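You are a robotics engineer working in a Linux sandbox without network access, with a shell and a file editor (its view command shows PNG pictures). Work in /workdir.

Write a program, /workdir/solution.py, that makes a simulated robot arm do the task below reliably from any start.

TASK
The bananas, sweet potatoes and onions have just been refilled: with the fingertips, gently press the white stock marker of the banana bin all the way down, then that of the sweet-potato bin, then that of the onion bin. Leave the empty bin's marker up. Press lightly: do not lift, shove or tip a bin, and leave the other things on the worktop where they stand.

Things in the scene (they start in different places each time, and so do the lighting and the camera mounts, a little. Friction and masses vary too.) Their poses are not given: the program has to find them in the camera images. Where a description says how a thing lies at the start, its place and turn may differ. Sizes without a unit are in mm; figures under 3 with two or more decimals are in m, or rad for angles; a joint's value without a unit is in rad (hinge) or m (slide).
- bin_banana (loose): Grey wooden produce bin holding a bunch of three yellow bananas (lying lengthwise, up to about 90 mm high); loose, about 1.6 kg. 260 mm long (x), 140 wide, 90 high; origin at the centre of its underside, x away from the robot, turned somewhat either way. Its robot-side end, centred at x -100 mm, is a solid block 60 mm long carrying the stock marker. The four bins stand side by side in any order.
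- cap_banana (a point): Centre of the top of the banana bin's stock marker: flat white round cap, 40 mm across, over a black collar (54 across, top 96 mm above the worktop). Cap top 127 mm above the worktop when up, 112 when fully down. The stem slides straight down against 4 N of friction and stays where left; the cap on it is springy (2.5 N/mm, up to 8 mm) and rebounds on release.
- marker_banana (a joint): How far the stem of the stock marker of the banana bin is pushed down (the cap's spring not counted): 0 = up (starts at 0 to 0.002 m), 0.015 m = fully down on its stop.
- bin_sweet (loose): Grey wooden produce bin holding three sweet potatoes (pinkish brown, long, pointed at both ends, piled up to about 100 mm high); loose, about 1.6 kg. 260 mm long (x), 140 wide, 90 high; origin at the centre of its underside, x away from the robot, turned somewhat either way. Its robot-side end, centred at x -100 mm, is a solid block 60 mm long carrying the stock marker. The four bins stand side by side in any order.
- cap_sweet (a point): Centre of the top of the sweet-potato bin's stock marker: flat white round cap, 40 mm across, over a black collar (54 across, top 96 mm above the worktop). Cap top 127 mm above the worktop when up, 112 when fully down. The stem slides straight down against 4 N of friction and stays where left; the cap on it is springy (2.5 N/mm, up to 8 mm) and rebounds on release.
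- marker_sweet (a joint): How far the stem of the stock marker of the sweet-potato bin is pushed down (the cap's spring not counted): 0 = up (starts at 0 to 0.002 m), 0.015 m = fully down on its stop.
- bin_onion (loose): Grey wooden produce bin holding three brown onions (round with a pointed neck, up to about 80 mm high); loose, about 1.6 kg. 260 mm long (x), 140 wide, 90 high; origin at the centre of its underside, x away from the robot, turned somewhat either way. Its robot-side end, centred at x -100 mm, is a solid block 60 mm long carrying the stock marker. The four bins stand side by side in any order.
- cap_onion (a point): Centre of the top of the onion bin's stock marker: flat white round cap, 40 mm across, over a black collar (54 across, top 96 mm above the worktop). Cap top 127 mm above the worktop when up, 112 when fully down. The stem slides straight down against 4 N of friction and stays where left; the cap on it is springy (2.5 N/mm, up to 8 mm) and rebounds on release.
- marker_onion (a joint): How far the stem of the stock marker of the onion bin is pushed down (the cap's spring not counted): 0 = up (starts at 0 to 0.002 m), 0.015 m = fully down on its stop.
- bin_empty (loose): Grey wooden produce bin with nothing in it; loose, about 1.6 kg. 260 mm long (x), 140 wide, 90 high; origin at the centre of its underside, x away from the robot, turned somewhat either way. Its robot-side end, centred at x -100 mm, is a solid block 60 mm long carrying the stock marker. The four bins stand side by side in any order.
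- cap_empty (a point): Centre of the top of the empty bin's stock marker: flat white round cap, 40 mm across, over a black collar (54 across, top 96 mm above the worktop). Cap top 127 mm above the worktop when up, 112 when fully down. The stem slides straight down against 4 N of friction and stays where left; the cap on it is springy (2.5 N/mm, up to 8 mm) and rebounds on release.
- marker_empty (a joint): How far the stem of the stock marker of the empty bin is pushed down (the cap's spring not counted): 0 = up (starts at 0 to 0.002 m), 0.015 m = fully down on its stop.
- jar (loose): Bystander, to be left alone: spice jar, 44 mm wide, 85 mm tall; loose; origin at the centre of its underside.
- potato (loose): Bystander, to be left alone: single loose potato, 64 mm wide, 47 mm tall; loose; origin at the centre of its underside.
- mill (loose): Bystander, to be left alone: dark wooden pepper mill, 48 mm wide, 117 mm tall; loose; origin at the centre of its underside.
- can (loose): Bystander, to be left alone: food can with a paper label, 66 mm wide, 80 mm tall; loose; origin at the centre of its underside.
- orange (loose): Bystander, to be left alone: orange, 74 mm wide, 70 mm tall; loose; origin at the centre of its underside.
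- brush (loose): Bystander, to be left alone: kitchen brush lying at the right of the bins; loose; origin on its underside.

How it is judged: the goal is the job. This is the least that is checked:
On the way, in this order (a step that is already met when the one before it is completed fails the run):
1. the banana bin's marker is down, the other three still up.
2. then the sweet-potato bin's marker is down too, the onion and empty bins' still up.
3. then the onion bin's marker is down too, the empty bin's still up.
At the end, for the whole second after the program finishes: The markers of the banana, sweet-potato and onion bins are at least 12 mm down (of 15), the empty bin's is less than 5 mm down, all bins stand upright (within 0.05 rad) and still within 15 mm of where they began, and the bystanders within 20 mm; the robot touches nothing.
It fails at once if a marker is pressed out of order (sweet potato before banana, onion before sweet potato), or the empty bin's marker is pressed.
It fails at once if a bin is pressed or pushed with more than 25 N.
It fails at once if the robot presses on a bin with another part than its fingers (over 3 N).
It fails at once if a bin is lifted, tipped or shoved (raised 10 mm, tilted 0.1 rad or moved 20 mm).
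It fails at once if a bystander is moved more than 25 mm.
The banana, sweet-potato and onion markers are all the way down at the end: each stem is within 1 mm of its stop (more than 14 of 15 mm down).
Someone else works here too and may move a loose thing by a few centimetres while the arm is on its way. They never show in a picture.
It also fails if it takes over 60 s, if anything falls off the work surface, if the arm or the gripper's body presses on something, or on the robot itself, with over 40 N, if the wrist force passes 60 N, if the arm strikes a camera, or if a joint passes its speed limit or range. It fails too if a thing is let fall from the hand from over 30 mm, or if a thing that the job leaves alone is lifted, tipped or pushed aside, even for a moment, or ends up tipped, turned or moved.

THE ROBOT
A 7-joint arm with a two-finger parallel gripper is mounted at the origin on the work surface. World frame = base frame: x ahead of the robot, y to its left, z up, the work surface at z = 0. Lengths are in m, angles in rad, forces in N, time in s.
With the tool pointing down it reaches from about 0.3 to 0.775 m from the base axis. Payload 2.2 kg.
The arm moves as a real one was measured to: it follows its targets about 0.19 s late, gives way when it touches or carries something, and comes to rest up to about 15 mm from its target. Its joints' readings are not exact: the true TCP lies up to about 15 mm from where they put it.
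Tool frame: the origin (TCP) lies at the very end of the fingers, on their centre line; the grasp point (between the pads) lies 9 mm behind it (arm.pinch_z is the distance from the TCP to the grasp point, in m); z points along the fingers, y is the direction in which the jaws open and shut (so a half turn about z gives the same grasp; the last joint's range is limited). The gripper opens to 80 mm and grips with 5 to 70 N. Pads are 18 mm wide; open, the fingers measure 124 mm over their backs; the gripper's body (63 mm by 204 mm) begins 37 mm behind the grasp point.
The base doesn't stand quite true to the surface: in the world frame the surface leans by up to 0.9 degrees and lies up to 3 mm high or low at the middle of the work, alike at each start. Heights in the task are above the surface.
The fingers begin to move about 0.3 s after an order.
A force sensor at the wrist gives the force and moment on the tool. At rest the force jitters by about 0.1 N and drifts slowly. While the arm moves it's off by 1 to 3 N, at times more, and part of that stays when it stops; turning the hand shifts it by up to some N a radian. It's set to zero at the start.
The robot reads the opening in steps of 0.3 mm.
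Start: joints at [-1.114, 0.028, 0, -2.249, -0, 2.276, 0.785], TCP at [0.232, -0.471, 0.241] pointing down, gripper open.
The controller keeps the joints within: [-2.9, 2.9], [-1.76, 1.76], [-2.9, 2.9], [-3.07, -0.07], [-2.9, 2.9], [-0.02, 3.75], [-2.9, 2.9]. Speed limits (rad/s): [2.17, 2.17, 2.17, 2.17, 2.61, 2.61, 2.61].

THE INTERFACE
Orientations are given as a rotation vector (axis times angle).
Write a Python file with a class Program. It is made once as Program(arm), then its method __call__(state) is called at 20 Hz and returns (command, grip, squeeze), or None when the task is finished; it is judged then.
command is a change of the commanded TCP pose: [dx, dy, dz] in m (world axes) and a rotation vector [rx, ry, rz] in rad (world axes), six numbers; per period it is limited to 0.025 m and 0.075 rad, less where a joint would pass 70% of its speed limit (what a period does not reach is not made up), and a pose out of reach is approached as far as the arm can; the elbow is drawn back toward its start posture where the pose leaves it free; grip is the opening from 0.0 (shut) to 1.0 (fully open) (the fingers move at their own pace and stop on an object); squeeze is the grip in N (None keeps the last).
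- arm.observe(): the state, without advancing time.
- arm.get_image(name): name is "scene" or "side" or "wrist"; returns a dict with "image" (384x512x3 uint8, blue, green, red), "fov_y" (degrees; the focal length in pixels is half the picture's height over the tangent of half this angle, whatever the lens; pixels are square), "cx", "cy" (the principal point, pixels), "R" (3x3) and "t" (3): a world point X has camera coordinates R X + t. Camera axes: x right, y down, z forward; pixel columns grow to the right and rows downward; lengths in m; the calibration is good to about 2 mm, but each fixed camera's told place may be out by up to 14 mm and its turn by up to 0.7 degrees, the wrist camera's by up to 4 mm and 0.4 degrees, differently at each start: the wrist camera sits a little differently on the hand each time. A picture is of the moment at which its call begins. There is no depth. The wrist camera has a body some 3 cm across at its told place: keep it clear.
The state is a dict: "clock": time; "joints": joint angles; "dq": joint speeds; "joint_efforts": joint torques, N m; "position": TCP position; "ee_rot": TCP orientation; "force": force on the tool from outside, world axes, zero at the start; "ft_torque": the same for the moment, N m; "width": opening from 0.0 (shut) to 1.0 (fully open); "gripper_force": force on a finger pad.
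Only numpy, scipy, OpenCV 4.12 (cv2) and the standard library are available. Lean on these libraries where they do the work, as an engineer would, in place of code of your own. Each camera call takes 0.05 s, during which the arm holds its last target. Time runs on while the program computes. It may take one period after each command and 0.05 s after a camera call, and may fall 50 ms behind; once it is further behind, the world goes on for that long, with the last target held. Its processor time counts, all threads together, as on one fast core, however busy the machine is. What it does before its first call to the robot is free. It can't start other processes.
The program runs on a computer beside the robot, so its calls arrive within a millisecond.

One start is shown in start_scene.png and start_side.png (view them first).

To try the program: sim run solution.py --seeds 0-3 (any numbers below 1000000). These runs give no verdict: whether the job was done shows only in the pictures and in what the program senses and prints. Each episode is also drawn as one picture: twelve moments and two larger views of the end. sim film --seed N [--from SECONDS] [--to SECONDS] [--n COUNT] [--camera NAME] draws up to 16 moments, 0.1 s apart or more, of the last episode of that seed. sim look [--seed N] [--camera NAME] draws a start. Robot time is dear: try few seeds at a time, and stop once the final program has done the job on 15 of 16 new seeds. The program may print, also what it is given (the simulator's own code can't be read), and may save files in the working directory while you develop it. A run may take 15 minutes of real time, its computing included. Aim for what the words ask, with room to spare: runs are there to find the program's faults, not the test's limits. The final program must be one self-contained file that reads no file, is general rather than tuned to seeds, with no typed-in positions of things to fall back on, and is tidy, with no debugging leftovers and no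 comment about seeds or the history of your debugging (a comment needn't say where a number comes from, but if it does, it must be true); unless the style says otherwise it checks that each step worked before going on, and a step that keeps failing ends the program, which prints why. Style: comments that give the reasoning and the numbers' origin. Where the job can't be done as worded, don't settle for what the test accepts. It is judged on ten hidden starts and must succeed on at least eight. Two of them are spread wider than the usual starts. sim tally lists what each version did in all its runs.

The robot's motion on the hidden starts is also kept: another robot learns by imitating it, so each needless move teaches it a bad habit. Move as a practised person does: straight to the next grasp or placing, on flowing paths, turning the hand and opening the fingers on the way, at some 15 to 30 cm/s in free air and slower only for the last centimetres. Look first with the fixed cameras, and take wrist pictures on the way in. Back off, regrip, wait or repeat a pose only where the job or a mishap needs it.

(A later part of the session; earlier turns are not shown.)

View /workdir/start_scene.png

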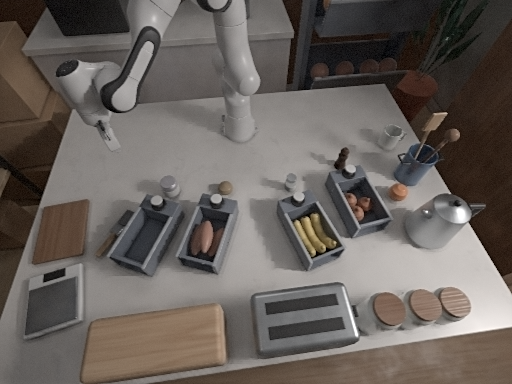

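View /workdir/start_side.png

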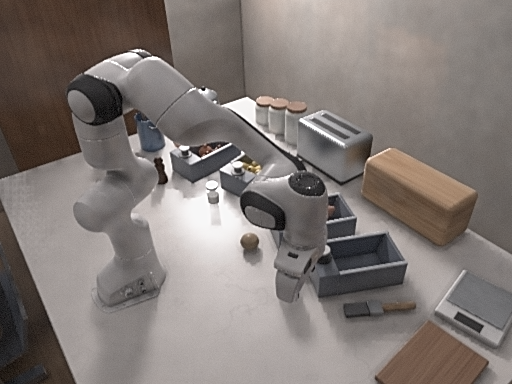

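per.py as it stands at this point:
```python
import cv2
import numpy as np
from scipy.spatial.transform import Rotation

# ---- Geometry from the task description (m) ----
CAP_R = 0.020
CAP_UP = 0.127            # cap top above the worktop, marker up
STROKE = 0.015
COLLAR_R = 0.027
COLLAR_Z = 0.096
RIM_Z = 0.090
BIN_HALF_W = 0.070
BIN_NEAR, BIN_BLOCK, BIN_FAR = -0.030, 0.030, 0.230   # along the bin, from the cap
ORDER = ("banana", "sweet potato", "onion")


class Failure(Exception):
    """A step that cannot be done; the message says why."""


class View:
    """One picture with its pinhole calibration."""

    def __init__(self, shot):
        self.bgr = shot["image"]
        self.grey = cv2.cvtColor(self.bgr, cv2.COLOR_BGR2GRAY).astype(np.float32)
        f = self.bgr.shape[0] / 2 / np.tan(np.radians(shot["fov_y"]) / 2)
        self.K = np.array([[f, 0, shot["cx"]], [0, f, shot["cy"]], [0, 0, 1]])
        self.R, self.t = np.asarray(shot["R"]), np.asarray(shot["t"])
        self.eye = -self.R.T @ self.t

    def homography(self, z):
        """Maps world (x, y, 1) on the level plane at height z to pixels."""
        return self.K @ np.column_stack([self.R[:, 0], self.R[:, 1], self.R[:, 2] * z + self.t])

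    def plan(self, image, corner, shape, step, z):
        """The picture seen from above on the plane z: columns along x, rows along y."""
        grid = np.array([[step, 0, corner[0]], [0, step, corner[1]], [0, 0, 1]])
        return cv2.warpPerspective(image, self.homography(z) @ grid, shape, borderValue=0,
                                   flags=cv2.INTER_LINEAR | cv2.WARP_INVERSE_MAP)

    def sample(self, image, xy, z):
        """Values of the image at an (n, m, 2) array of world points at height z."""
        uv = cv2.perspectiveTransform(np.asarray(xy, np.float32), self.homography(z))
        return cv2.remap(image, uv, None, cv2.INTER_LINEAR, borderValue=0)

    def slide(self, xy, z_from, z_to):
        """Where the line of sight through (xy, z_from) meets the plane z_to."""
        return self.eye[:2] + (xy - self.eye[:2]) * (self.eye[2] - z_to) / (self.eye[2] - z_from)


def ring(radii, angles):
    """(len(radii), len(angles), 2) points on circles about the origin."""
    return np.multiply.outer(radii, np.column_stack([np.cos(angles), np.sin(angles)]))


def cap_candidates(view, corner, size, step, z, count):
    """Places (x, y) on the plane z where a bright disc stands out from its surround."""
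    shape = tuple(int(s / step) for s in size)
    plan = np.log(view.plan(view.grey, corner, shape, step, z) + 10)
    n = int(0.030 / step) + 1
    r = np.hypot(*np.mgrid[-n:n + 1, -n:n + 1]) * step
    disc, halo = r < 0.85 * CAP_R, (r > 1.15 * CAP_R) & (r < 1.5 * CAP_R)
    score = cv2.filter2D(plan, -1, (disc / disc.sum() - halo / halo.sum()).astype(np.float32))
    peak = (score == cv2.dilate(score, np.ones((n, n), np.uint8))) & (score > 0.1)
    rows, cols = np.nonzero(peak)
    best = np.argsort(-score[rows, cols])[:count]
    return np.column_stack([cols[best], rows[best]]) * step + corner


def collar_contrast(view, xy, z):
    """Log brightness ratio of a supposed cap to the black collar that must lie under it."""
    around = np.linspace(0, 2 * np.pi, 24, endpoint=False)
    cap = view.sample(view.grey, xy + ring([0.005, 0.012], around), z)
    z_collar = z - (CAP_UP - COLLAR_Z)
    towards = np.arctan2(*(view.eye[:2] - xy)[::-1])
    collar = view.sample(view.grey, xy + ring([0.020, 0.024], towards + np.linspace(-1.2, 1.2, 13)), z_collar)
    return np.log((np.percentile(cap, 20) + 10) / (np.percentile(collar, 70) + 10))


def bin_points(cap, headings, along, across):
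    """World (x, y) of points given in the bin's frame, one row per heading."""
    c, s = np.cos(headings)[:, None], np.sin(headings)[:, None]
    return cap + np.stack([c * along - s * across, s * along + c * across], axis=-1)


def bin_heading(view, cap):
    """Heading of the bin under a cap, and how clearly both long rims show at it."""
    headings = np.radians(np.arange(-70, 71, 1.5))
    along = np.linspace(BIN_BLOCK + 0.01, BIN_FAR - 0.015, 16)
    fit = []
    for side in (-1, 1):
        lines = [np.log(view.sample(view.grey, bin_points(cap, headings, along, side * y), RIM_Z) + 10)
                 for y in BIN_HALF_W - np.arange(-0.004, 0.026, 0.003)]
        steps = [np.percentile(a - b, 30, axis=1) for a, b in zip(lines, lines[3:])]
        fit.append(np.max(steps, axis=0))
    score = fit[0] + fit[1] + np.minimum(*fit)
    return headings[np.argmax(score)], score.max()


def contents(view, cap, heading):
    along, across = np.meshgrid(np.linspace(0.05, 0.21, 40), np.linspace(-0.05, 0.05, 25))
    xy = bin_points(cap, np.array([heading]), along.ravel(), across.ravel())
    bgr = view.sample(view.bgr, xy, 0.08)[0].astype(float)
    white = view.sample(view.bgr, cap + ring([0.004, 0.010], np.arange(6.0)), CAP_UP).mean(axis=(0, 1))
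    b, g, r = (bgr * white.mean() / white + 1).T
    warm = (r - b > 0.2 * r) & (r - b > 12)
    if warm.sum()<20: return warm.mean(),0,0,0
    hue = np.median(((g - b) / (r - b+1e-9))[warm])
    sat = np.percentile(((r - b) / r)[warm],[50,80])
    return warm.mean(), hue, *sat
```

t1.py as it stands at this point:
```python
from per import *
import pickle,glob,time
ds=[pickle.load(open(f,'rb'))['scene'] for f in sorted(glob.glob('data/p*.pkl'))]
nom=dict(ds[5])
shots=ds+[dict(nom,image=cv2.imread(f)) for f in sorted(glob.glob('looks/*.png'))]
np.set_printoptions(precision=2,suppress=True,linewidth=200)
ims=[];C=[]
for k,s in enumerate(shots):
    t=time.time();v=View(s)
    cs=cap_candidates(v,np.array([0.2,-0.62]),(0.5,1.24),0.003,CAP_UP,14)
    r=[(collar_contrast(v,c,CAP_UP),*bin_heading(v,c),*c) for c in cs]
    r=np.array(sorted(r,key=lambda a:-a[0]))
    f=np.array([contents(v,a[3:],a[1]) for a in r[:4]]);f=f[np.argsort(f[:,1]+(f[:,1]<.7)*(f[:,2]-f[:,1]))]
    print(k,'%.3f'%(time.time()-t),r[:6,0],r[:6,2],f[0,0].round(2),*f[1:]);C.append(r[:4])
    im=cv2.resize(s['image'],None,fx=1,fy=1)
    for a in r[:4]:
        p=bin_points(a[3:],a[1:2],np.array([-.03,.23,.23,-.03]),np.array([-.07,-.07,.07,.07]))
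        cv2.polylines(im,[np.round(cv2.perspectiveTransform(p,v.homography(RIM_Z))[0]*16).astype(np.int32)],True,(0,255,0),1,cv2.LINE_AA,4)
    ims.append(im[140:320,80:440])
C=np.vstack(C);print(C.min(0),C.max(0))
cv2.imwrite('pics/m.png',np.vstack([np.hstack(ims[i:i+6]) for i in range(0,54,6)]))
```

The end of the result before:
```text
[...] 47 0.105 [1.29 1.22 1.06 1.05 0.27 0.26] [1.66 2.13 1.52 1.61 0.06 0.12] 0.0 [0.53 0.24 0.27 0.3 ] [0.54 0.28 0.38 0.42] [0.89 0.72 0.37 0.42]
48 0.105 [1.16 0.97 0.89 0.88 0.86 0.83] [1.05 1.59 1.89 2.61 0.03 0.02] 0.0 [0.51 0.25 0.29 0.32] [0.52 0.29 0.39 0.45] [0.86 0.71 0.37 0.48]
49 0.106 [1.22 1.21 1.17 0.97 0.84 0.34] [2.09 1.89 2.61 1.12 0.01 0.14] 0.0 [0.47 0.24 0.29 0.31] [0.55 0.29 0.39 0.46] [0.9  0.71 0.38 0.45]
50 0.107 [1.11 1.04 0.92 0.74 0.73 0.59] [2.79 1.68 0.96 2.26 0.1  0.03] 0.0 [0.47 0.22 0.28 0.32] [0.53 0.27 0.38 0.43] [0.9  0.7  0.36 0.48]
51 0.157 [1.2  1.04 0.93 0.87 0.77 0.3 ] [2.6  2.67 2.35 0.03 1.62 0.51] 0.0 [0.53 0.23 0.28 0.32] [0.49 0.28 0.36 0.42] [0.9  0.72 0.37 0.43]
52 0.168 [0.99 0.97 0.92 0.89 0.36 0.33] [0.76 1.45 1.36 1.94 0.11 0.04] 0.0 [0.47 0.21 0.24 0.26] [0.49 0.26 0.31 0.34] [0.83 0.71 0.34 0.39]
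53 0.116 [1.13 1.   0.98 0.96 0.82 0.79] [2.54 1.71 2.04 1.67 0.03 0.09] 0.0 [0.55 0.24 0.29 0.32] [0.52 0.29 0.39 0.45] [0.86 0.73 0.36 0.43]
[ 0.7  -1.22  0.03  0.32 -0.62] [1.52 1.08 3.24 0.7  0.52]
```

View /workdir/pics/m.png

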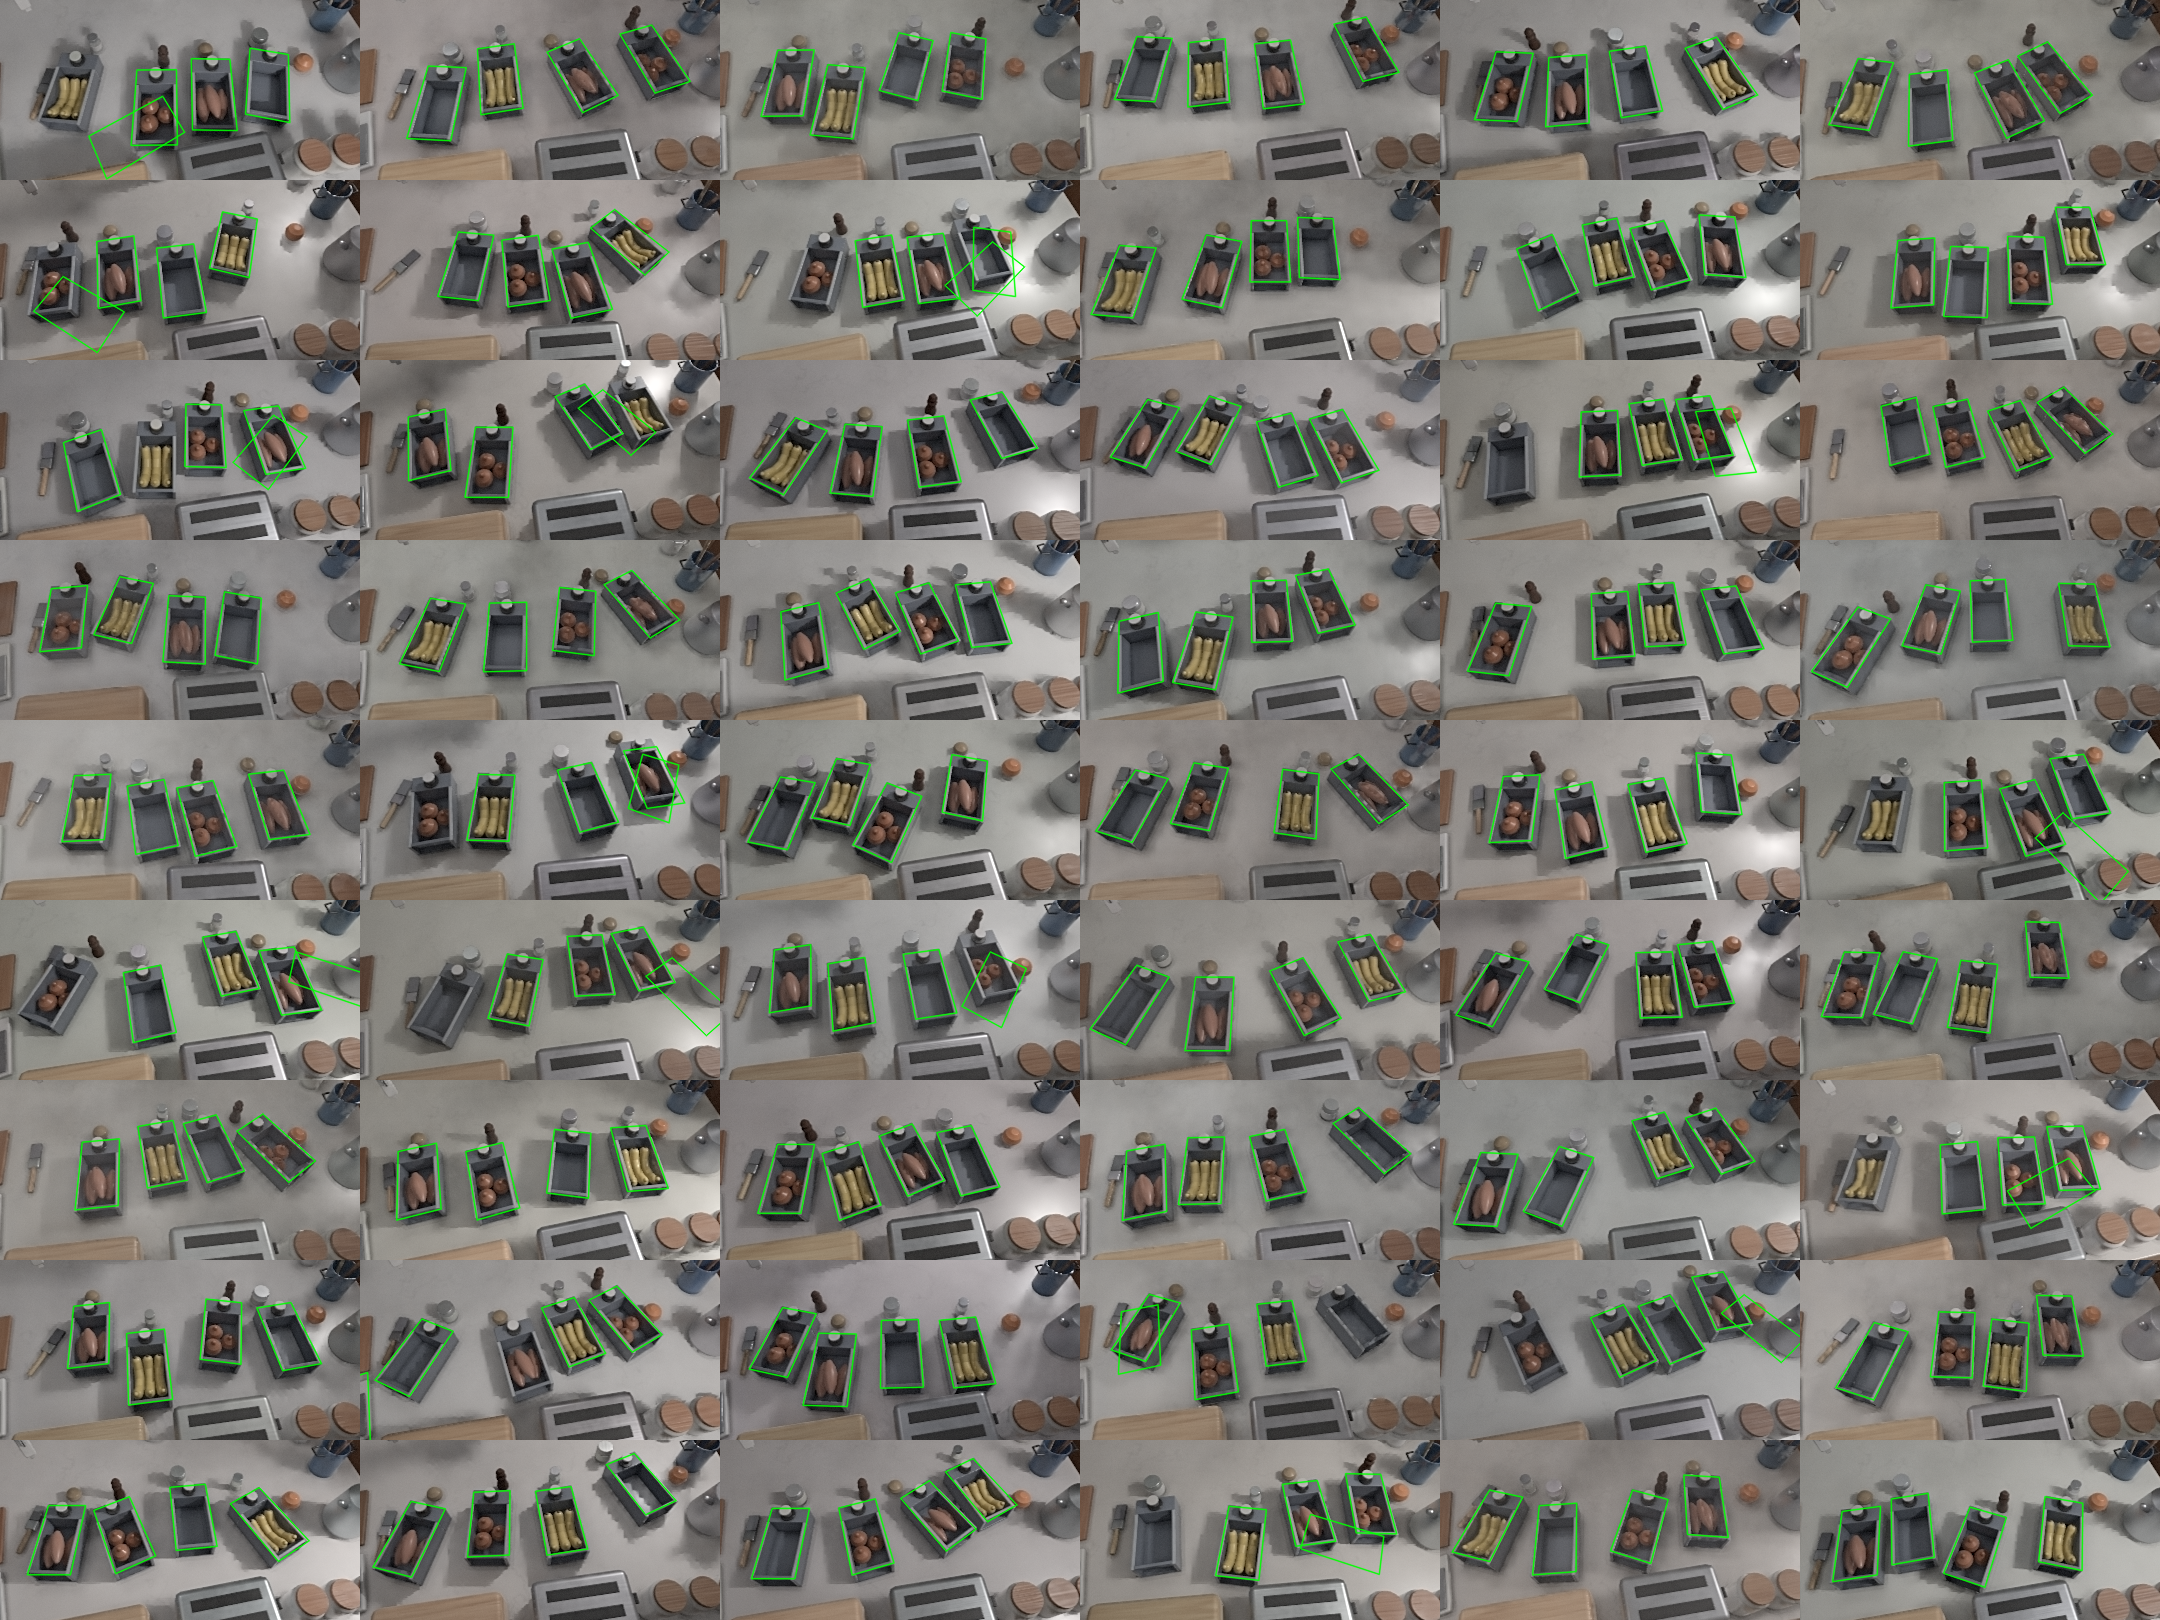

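```bash
cd /workdir; python3 - <<'E'
s=open('per.py').read()
s=s[:s.index('def contents')]+'''def contents(view, cap, heading):
    """Colour and shape of what lies in a bin: (cover, yellowness, saturation, roundness)."""
    along, across = np.meshgrid(np.arange(0.045, 0.215, 0.004), np.arange(-0.048, 0.049, 0.004))
    xy = bin_points(cap, np.array([heading]), along.ravel(), across.ravel())
    bgr = view.sample(view.bgr, xy, 0.08).reshape(*along.shape, 3).astype(float)
    white = view.sample(view.bgr, cap + ring([0.004, 0.010], np.arange(6.0)), CAP_UP).mean(axis=(0, 1))
    b, g, r = np.moveaxis(bgr * white.mean() / white + 1, -1, 0)
    warm = (r - b > 0.2 * r) & (r - b > 12)
    if warm.mean() < 0.05:
        return warm.mean(), 0.0, 0.0, 0.0
    yellowness = np.median((g - b)[warm] / (r - b)[warm])
    saturation = np.percentile(((r - b) / r)[warm], 80)
    d_across, d_along = np.gradient(r)
    roundness = np.abs(d_along[warm]).sum() / np.abs(d_across[warm]).sum()
    return warm.mean(), yellowness, saturation, roundness

def find_bins(view):
    found=[]
    for xy in cap_candidates(view,np.array([0.2,-0.62]),(0.55,1.24),0.003,CAP_UP,30):
        contrast=collar_contrast(view,xy,CAP_UP)
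        if contrast>0.3:
            cap=view.slide(xy,CAP_UP,CAP_UP)
            h,rim=bin_heading(view,xy)
            found.append((contrast*rim,xy,h))
    found.sort(key=lambda f:-f[0])
    return found
'''
open('per.py','w').write(s)
E
cat > t1.py <<'E'
from per import *
import pickle,glob,time
ds=[pickle.load(open(f,'rb'))['scene'] for f in sorted(glob.glob('data/p*.pkl'))]
nom=dict(ds[5])
shots=ds+[dict(nom,image=cv2.imread(f)) for f in sorted(glob.glob('looks/*.png'))]
np.set_printoptions(precision=2,suppress=True,linewidth=200)
ims=[];C=[];F=[]
for k,s in enumerate(shots):
    t=time.time();v=View(s)
    r=np.array([(a,h,0,*xy) for a,xy,h in find_bins(v)])
    f=np.array([contents(v,a[3:],a[1]) for a in r[:4]]);f=f[np.argsort(f[:,1]+(f[:,1]<.5)*(f[:,2]-f[:,1]))]
    print(k,'%.3f'%(time.time()-t),r[:6,0],f[0,0].round(2),*f[1:]);C.append(r[:4]);F.append(f)
    im=cv2.resize(s['image'],None,fx=1,fy=1)
    for a in r[:4]:
        p=bin_points(a[3:],a[1:2],np.array([-.03,.23,.23,-.03]),np.array([-.07,-.07,.07,.07]))
        cv2.polylines(im,[np.round(cv2.perspectiveTransform(p,v.homography(RIM_Z))[0]*16).astype(np.int32)],True,(0,255,0),1,cv2.LINE_AA,4)
    for a,n in zip(r[:4],range(4)):
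        pass
    ims.append(im[140:320,80:440])
print(min(min(np.linalg.norm(a[3:]-b[3:]) for i,a in enumerate(c) for b in c[:i]) for c in C))
C=np.vstack(C);print(C.min(0),C.max(0));F=np.array(F);print(F.min(0),F.max(0));d=F[:,2]-F[:,1];print(d.min(0),d.mean(0),d.std(0))
cv2.imwrite('pics/m.png',np.vstack([np.hstack(ims[i:i+6]) for i in range(0,54,6)]))
E
python3 t1.py
```

View /workdir/pics/m.png

```text
0 0.110 [2.79 2.19 1.39 0.88 0.43 0.31] 0.0 [0.56 0.19 0.32 0.46] [0.5  0.25 0.43 0.79] [0.8  0.68 0.43 0.7 ]
1 0.087 [2.14 2.08 1.74 1.66 0.18 0.04] 0.0 [0.46 0.25 0.31 0.48] [0.37 0.28 0.41 0.92] [0.84 0.73 0.42 0.39]
2 0.090 [2.18 1.5  1.49 1.17 0.06 0.05] 0.0 [0.45 0.24 0.28 0.34] [0.47 0.27 0.36 0.9 ] [0.82 0.72 0.38 0.52]
3 0.104 [2.31 1.64 1.54 1.49 0.13 0.05] 0.0 [0.51 0.2  0.3  0.4 ] [0.38 0.25 0.43 0.99] [0.84 0.7  0.41 0.47]
4 0.120 [2.12 1.64 1.39 0.8  0.04 0.03] 0.0 [0.54 0.25 0.34 0.38] [0.49 0.3  0.44 0.81] [0.85 0.71 0.49 0.6 ]
5 0.112 [2.   1.53 1.49 0.94 0.05 0.04] 0.0 [0.46 0.24 0.28 0.45] [0.38 0.28 0.37 0.91] [0.82 0.72 0.4  0.72]
6 0.122 [2.89 2.42 2.11 1.56 0.48 0.36] 0.0 [0.54 0.22 0.32 0.37] [0.5  0.28 0.44 1.02] [0.84 0.71 0.44 0.47]
7 0.141 [3.61 3.48 1.92 1.24 0.39 0.21] 0.0 [0.5  0.24 0.34 0.41] [0.5  0.28 0.46 0.89] [0.84 0.69 0.5  0.69]
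8 0.127 [3.79 3.26 1.99 1.79 0.69 0.48] 0.0 [0.55 0.25 0.33 0.44] [0.52 0.29 0.44 1.13] [0.86 0.72 0.43 0.43]
9 0.086 [2.1  1.95 1.68 1.04 0.08 0.07] 0.0 [0.53 0.27 0.31 0.4 ] [0.49 0.3  0.4  0.89] [0.81 0.76 0.42 0.66]
10 0.128 [3.8  3.73 3.06 2.13 1.3  0.26] 0.0 [0.53 0.25 0.32 0.38] [0.52 0.3  0.46 0.74] [0.88 0.72 0.44 0.41]
11 0.114 [3.32 1.78 1.54 1.45 0.65 0.16] 0.0 [0.5  0.21 0.28 0.37] [0.48 0.26 0.4  0.9 ] [0.87 0.7  0.45 0.5 ]
12 0.092 [3.19 2.17 1.88 1.67 0.24 0.14] 0.0 [0.49 0.22 0.32 0.33] [0.51 0.27 0.45 0.67] [0.87 0.71 0.43 0.38]
13 0.142 [2.84 2.22 2.12 1.27 1.09 0.39] 0.0 [0.54 0.24 0.34 0.38] [0.51 0.29 0.46 1.02] [0.78 0.7  0.5  0.6 ]
14 0.107 [4.27 2.46 2.1  1.21 0.25 0.17] 0.0 [0.57 0.25 0.33 0.38] [0.49 0.3  0.47 0.78] [0.82 0.73 0.44 0.74]
15 0.078 [1.76 1.39 1.36 1.33 0.21 0.03] 0.0 [0.47 0.24 0.33 0.39] [0.39 0.28 0.37 0.74] [0.84 0.72 0.43 0.62]
16 0.093 [3.37 3.31 3.27 1.75 0.12 0.11] 0.0 [0.58 0.25 0.33 0.4 ] [0.49 0.29 0.48 0.87] [0.87 0.72 0.45 0.46]
17 0.105 [2.77 1.54 1.49 1.43 0.03 0.03] 0.0 [0.39 0.24 0.31 0.61] [0.5  0.28 0.42 1.06] [0.87 0.71 0.43 0.55]
18 0.099 [1.93 1.63 1.12 0.84 0.05 0.05] 0.0 [0.48 0.22 0.28 0.32] [0.47 0.26 0.38 0.94] [0.85 0.71 0.39 0.54]
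19 0.094 [1.96 1.61 1.53 0.82 0.13 0.1 ] 0.0 [0.39 0.24 0.32 0.55] [0.48 0.28 0.41 0.96] [0.83 0.72 0.44 0.67]
20 0.122 [3.14 2.12 2.1  2.07 1.29 0.72] 0.0 [0.52 0.29 0.45 0.73] [0.43 0.32 0.5  0.81] [0.87 0.72 0.45 0.42]
21 0.079 [2.43 2.28 1.69 1.68 0.04 0.02] 0.0 [0.49 0.24 0.28 0.33] [0.46 0.28 0.38 0.71] [0.83 0.72 0.41 0.54]
22 0.099 [2.9  2.19 2.06 1.64 0.4  0.13] 0.0 [0.54 0.21 0.32 0.37] [0.5  0.27 0.43 0.92] [0.85 0.71 0.45 0.35]
23 0.085 [1.67 1.46 1.43 0.74 0.05 0.03] 0.0 [0.49 0.24 0.28 0.38] [0.51 0.29 0.39 1.16] [0.82 0.71 0.38 0.55]
24 0.078 [2.27 1.93 1.59 0.71 0.21 0.03] 0.0 [0.42 0.17 0.28 0.41] [0.47 0.23 0.38 0.82] [0.87 0.67 0.39 0.5 ]
25 0.123 [2.48 2.44 2.38 2.06 0.24 0.17] 0.0 [0.45 0.27 0.36 0.38] [0.55 0.29 0.44 1.07] [0.88 0.73 0.43 0.54]
26 0.100 [3.98 2.46 1.68 1.58 0.63 0.16] 0.0 [0.61 0.26 0.32 0.4 ] [0.53 0.3  0.44 1.06] [0.86 0.74 0.43 0.57]
27 0.101 [2.42 1.7  1.66 1.01 0.15 0.13] 0.0 [0.35 0.24 0.31 0.69] [0.53 0.29 0.42 1.01] [0.86 0.72 0.42 0.44]
28 0.111 [2.62 2.26 2.21 1.99 0.11 0.11] 0.0 [0.57 0.25 0.33 0.32] [0.53 0.3  0.43 1.01] [0.85 0.72 0.45 0.47]
29 0.136 [2.96 2.61 2.06 1.19 0.14 0.06] 0.0 [0.49 0.26 0.32 0.34] [0.51 0.3  0.45 0.67] [0.84 0.73 0.44 0.52]
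30 0.126 [2.38 1.95 1.94 1.73 0.3  0.25] 0.0 [0.48 0.26 0.32 0.33] [0.49 0.3  0.43 1.13] [0.88 0.74 0.46 0.43]
31 0.126 [2.92 1.65 1.63 1.24 0.25 0.19] 0.0 [0.4  0.25 0.29 0.33] [0.47 0.29 0.38 0.69] [0.86 0.71 0.38 0.48]
32 0.074 [2.01 1.87 1.6  1.53 0.15 0.09] 0.0 [0.52 0.26 0.28 0.37] [0.42 0.28 0.37 0.95] [0.85 0.74 0.39 0.4 ]
33 0.099 [1.56 1.4  1.11 0.54 0.1  0.07] 0.0 [0.49 0.25 0.29 0.36] [0.45 0.28 0.35 0.87] [0.84 0.71 0.4  0.58]
34 0.109 [3.65 3.27 2.09 1.69 0.35 0.14] 0.0 [0.45 0.25 0.31 0.39] [0.48 0.29 0.46 0.92] [0.84 0.72 0.45 0.49]
35 0.092 [2.37 2.02 1.89 1.8  0.16 0.06] 0.0 [0.49 0.17 0.29 0.49] [0.49 0.24 0.41 1.15] [0.85 0.67 0.4  0.48]
36 0.101 [1.64 1.47 1.44 1.41 0.12 0.09] 0.0 [0.54 0.25 0.28 0.37] [0.36 0.28 0.36 0.92] [0.86 0.71 0.36 0.4 ]
37 0.089 [2.32 1.47 1.47 1.23 0.23 0.04] 0.0 [0.51 0.22 0.31 0.39] [0.5  0.27 0.43 0.8 ] [0.81 0.7  0.45 0.48]
38 0.100 [3.24 3.21 2.07 2.05 0.21 0.11] 0.0 [0.53 0.26 0.35 0.37] [0.51 0.29 0.45 0.99] [0.88 0.71 0.44 0.41]
39 0.071 [2.92 2.04 1.64 1.39 0.06 0.05] 0.0 [0.53 0.26 0.3  0.37] [0.48 0.3  0.42 1.02] [0.86 0.76 0.41 0.52]
40 0.085 [2.71 1.84 1.75 1.74 0.08 0.08] 0.0 [0.5  0.25 0.32 0.38] [0.39 0.29 0.42 0.79] [0.85 0.72 0.45 0.44]
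41 0.119 [2.63 1.44 1.38 0.72 0.09 0.03] 0.0 [0.46 0.24 0.27 0.3 ] [0.51 0.27 0.38 0.68] [0.81 0.71 0.36 0.56]
42 0.154 [3.8  2.66 1.97 1.77 0.25 0.13] 0.0 [0.55 0.24 0.32 0.42] [0.53 0.28 0.44 0.99] [0.87 0.72 0.44 0.47]
43 0.111 [2.73 2.17 2.16 1.7  0.39 0.07] 0.0 [0.57 0.25 0.32 0.36] [0.44 0.29 0.43 0.99] [0.88 0.72 0.46 0.48]
44 0.112 [2.53 2.26 2.18 1.43 0.13 0.09] 0.0 [0.54 0.25 0.33 0.39] [0.48 0.29 0.43 1.15] [0.83 0.72 0.45 0.49]
45 0.132 [2.38 2.21 1.77 1.05 0.25 0.19] 0.0 [0.47 0.25 0.3  0.44] [0.51 0.29 0.43 0.93] [0.84 0.73 0.41 0.48]
46 0.145 [1.83 1.68 1.53 1.51 0.15 0.11] 0.0 [0.43 0.24 0.28 0.32] [0.54 0.28 0.38 0.69] [0.87 0.71 0.41 0.36]
47 0.115 [2.59 2.14 1.69 1.61 0.08 0.05] 0.0 [0.51 0.24 0.3  0.43] [0.53 0.28 0.42 0.93] [0.87 0.72 0.42 0.42]
48 0.165 [2.31 1.67 1.53 1.23 0.22 0.17] 0.0 [0.51 0.25 0.32 0.36] [0.51 0.29 0.45 0.77] [0.83 0.71 0.48 0.57]
49 0.193 [3.06 2.54 2.29 1.3  1.09 0.23] 0.0 [0.45 0.24 0.31 0.46] [0.54 0.29 0.46 1.  ] [0.87 0.71 0.45 0.43]
50 0.124 [3.08 1.76 1.68 0.88 0.09 0.07] 0.0 [0.48 0.22 0.32 0.38] [0.51 0.27 0.44 0.7 ] [0.87 0.7  0.48 0.58]
51 0.123 [3.12 2.79 2.18 1.24 0.15 0.15] 0.0 [0.52 0.24 0.32 0.36] [0.47 0.28 0.42 0.7 ] [0.87 0.72 0.43 0.45]
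52 0.068 [1.73 1.4  1.26 0.75 0.04 0.01] 0.0 [0.46 0.21 0.26 0.36] [0.48 0.26 0.34 0.9 ] [0.81 0.71 0.39 0.69]
53 0.092 [2.88 2.   1.71 1.61 0.34 0.14] 0.0 [0.54 0.24 0.32 0.36] [0.51 0.3  0.44 0.83] [0.84 0.73 0.43 0.41]
0.05366563145999495
[ 0.54 -0.57  0.    0.32 -0.41] [4.27 0.56 0.   0.55 0.47]
[[0.   0.   0.   0.  ]
 [0.35 0.17 0.26 0.3 ]
 [0.36 0.23 0.34 0.67]
 [0.78 0.67 0.36 0.35]] [[0.   0.   0.   0.  ]
 [0.61 0.29 0.45 0.73]
 [0.55 0.32 0.5  1.16]
 [0.88 0.76 0.5  0.74]]
[-0.18  0.02  0.04  0.08] [-0.02  0.04  0.11  0.5 ] [0.07 0.01 0.02 0.14]
```

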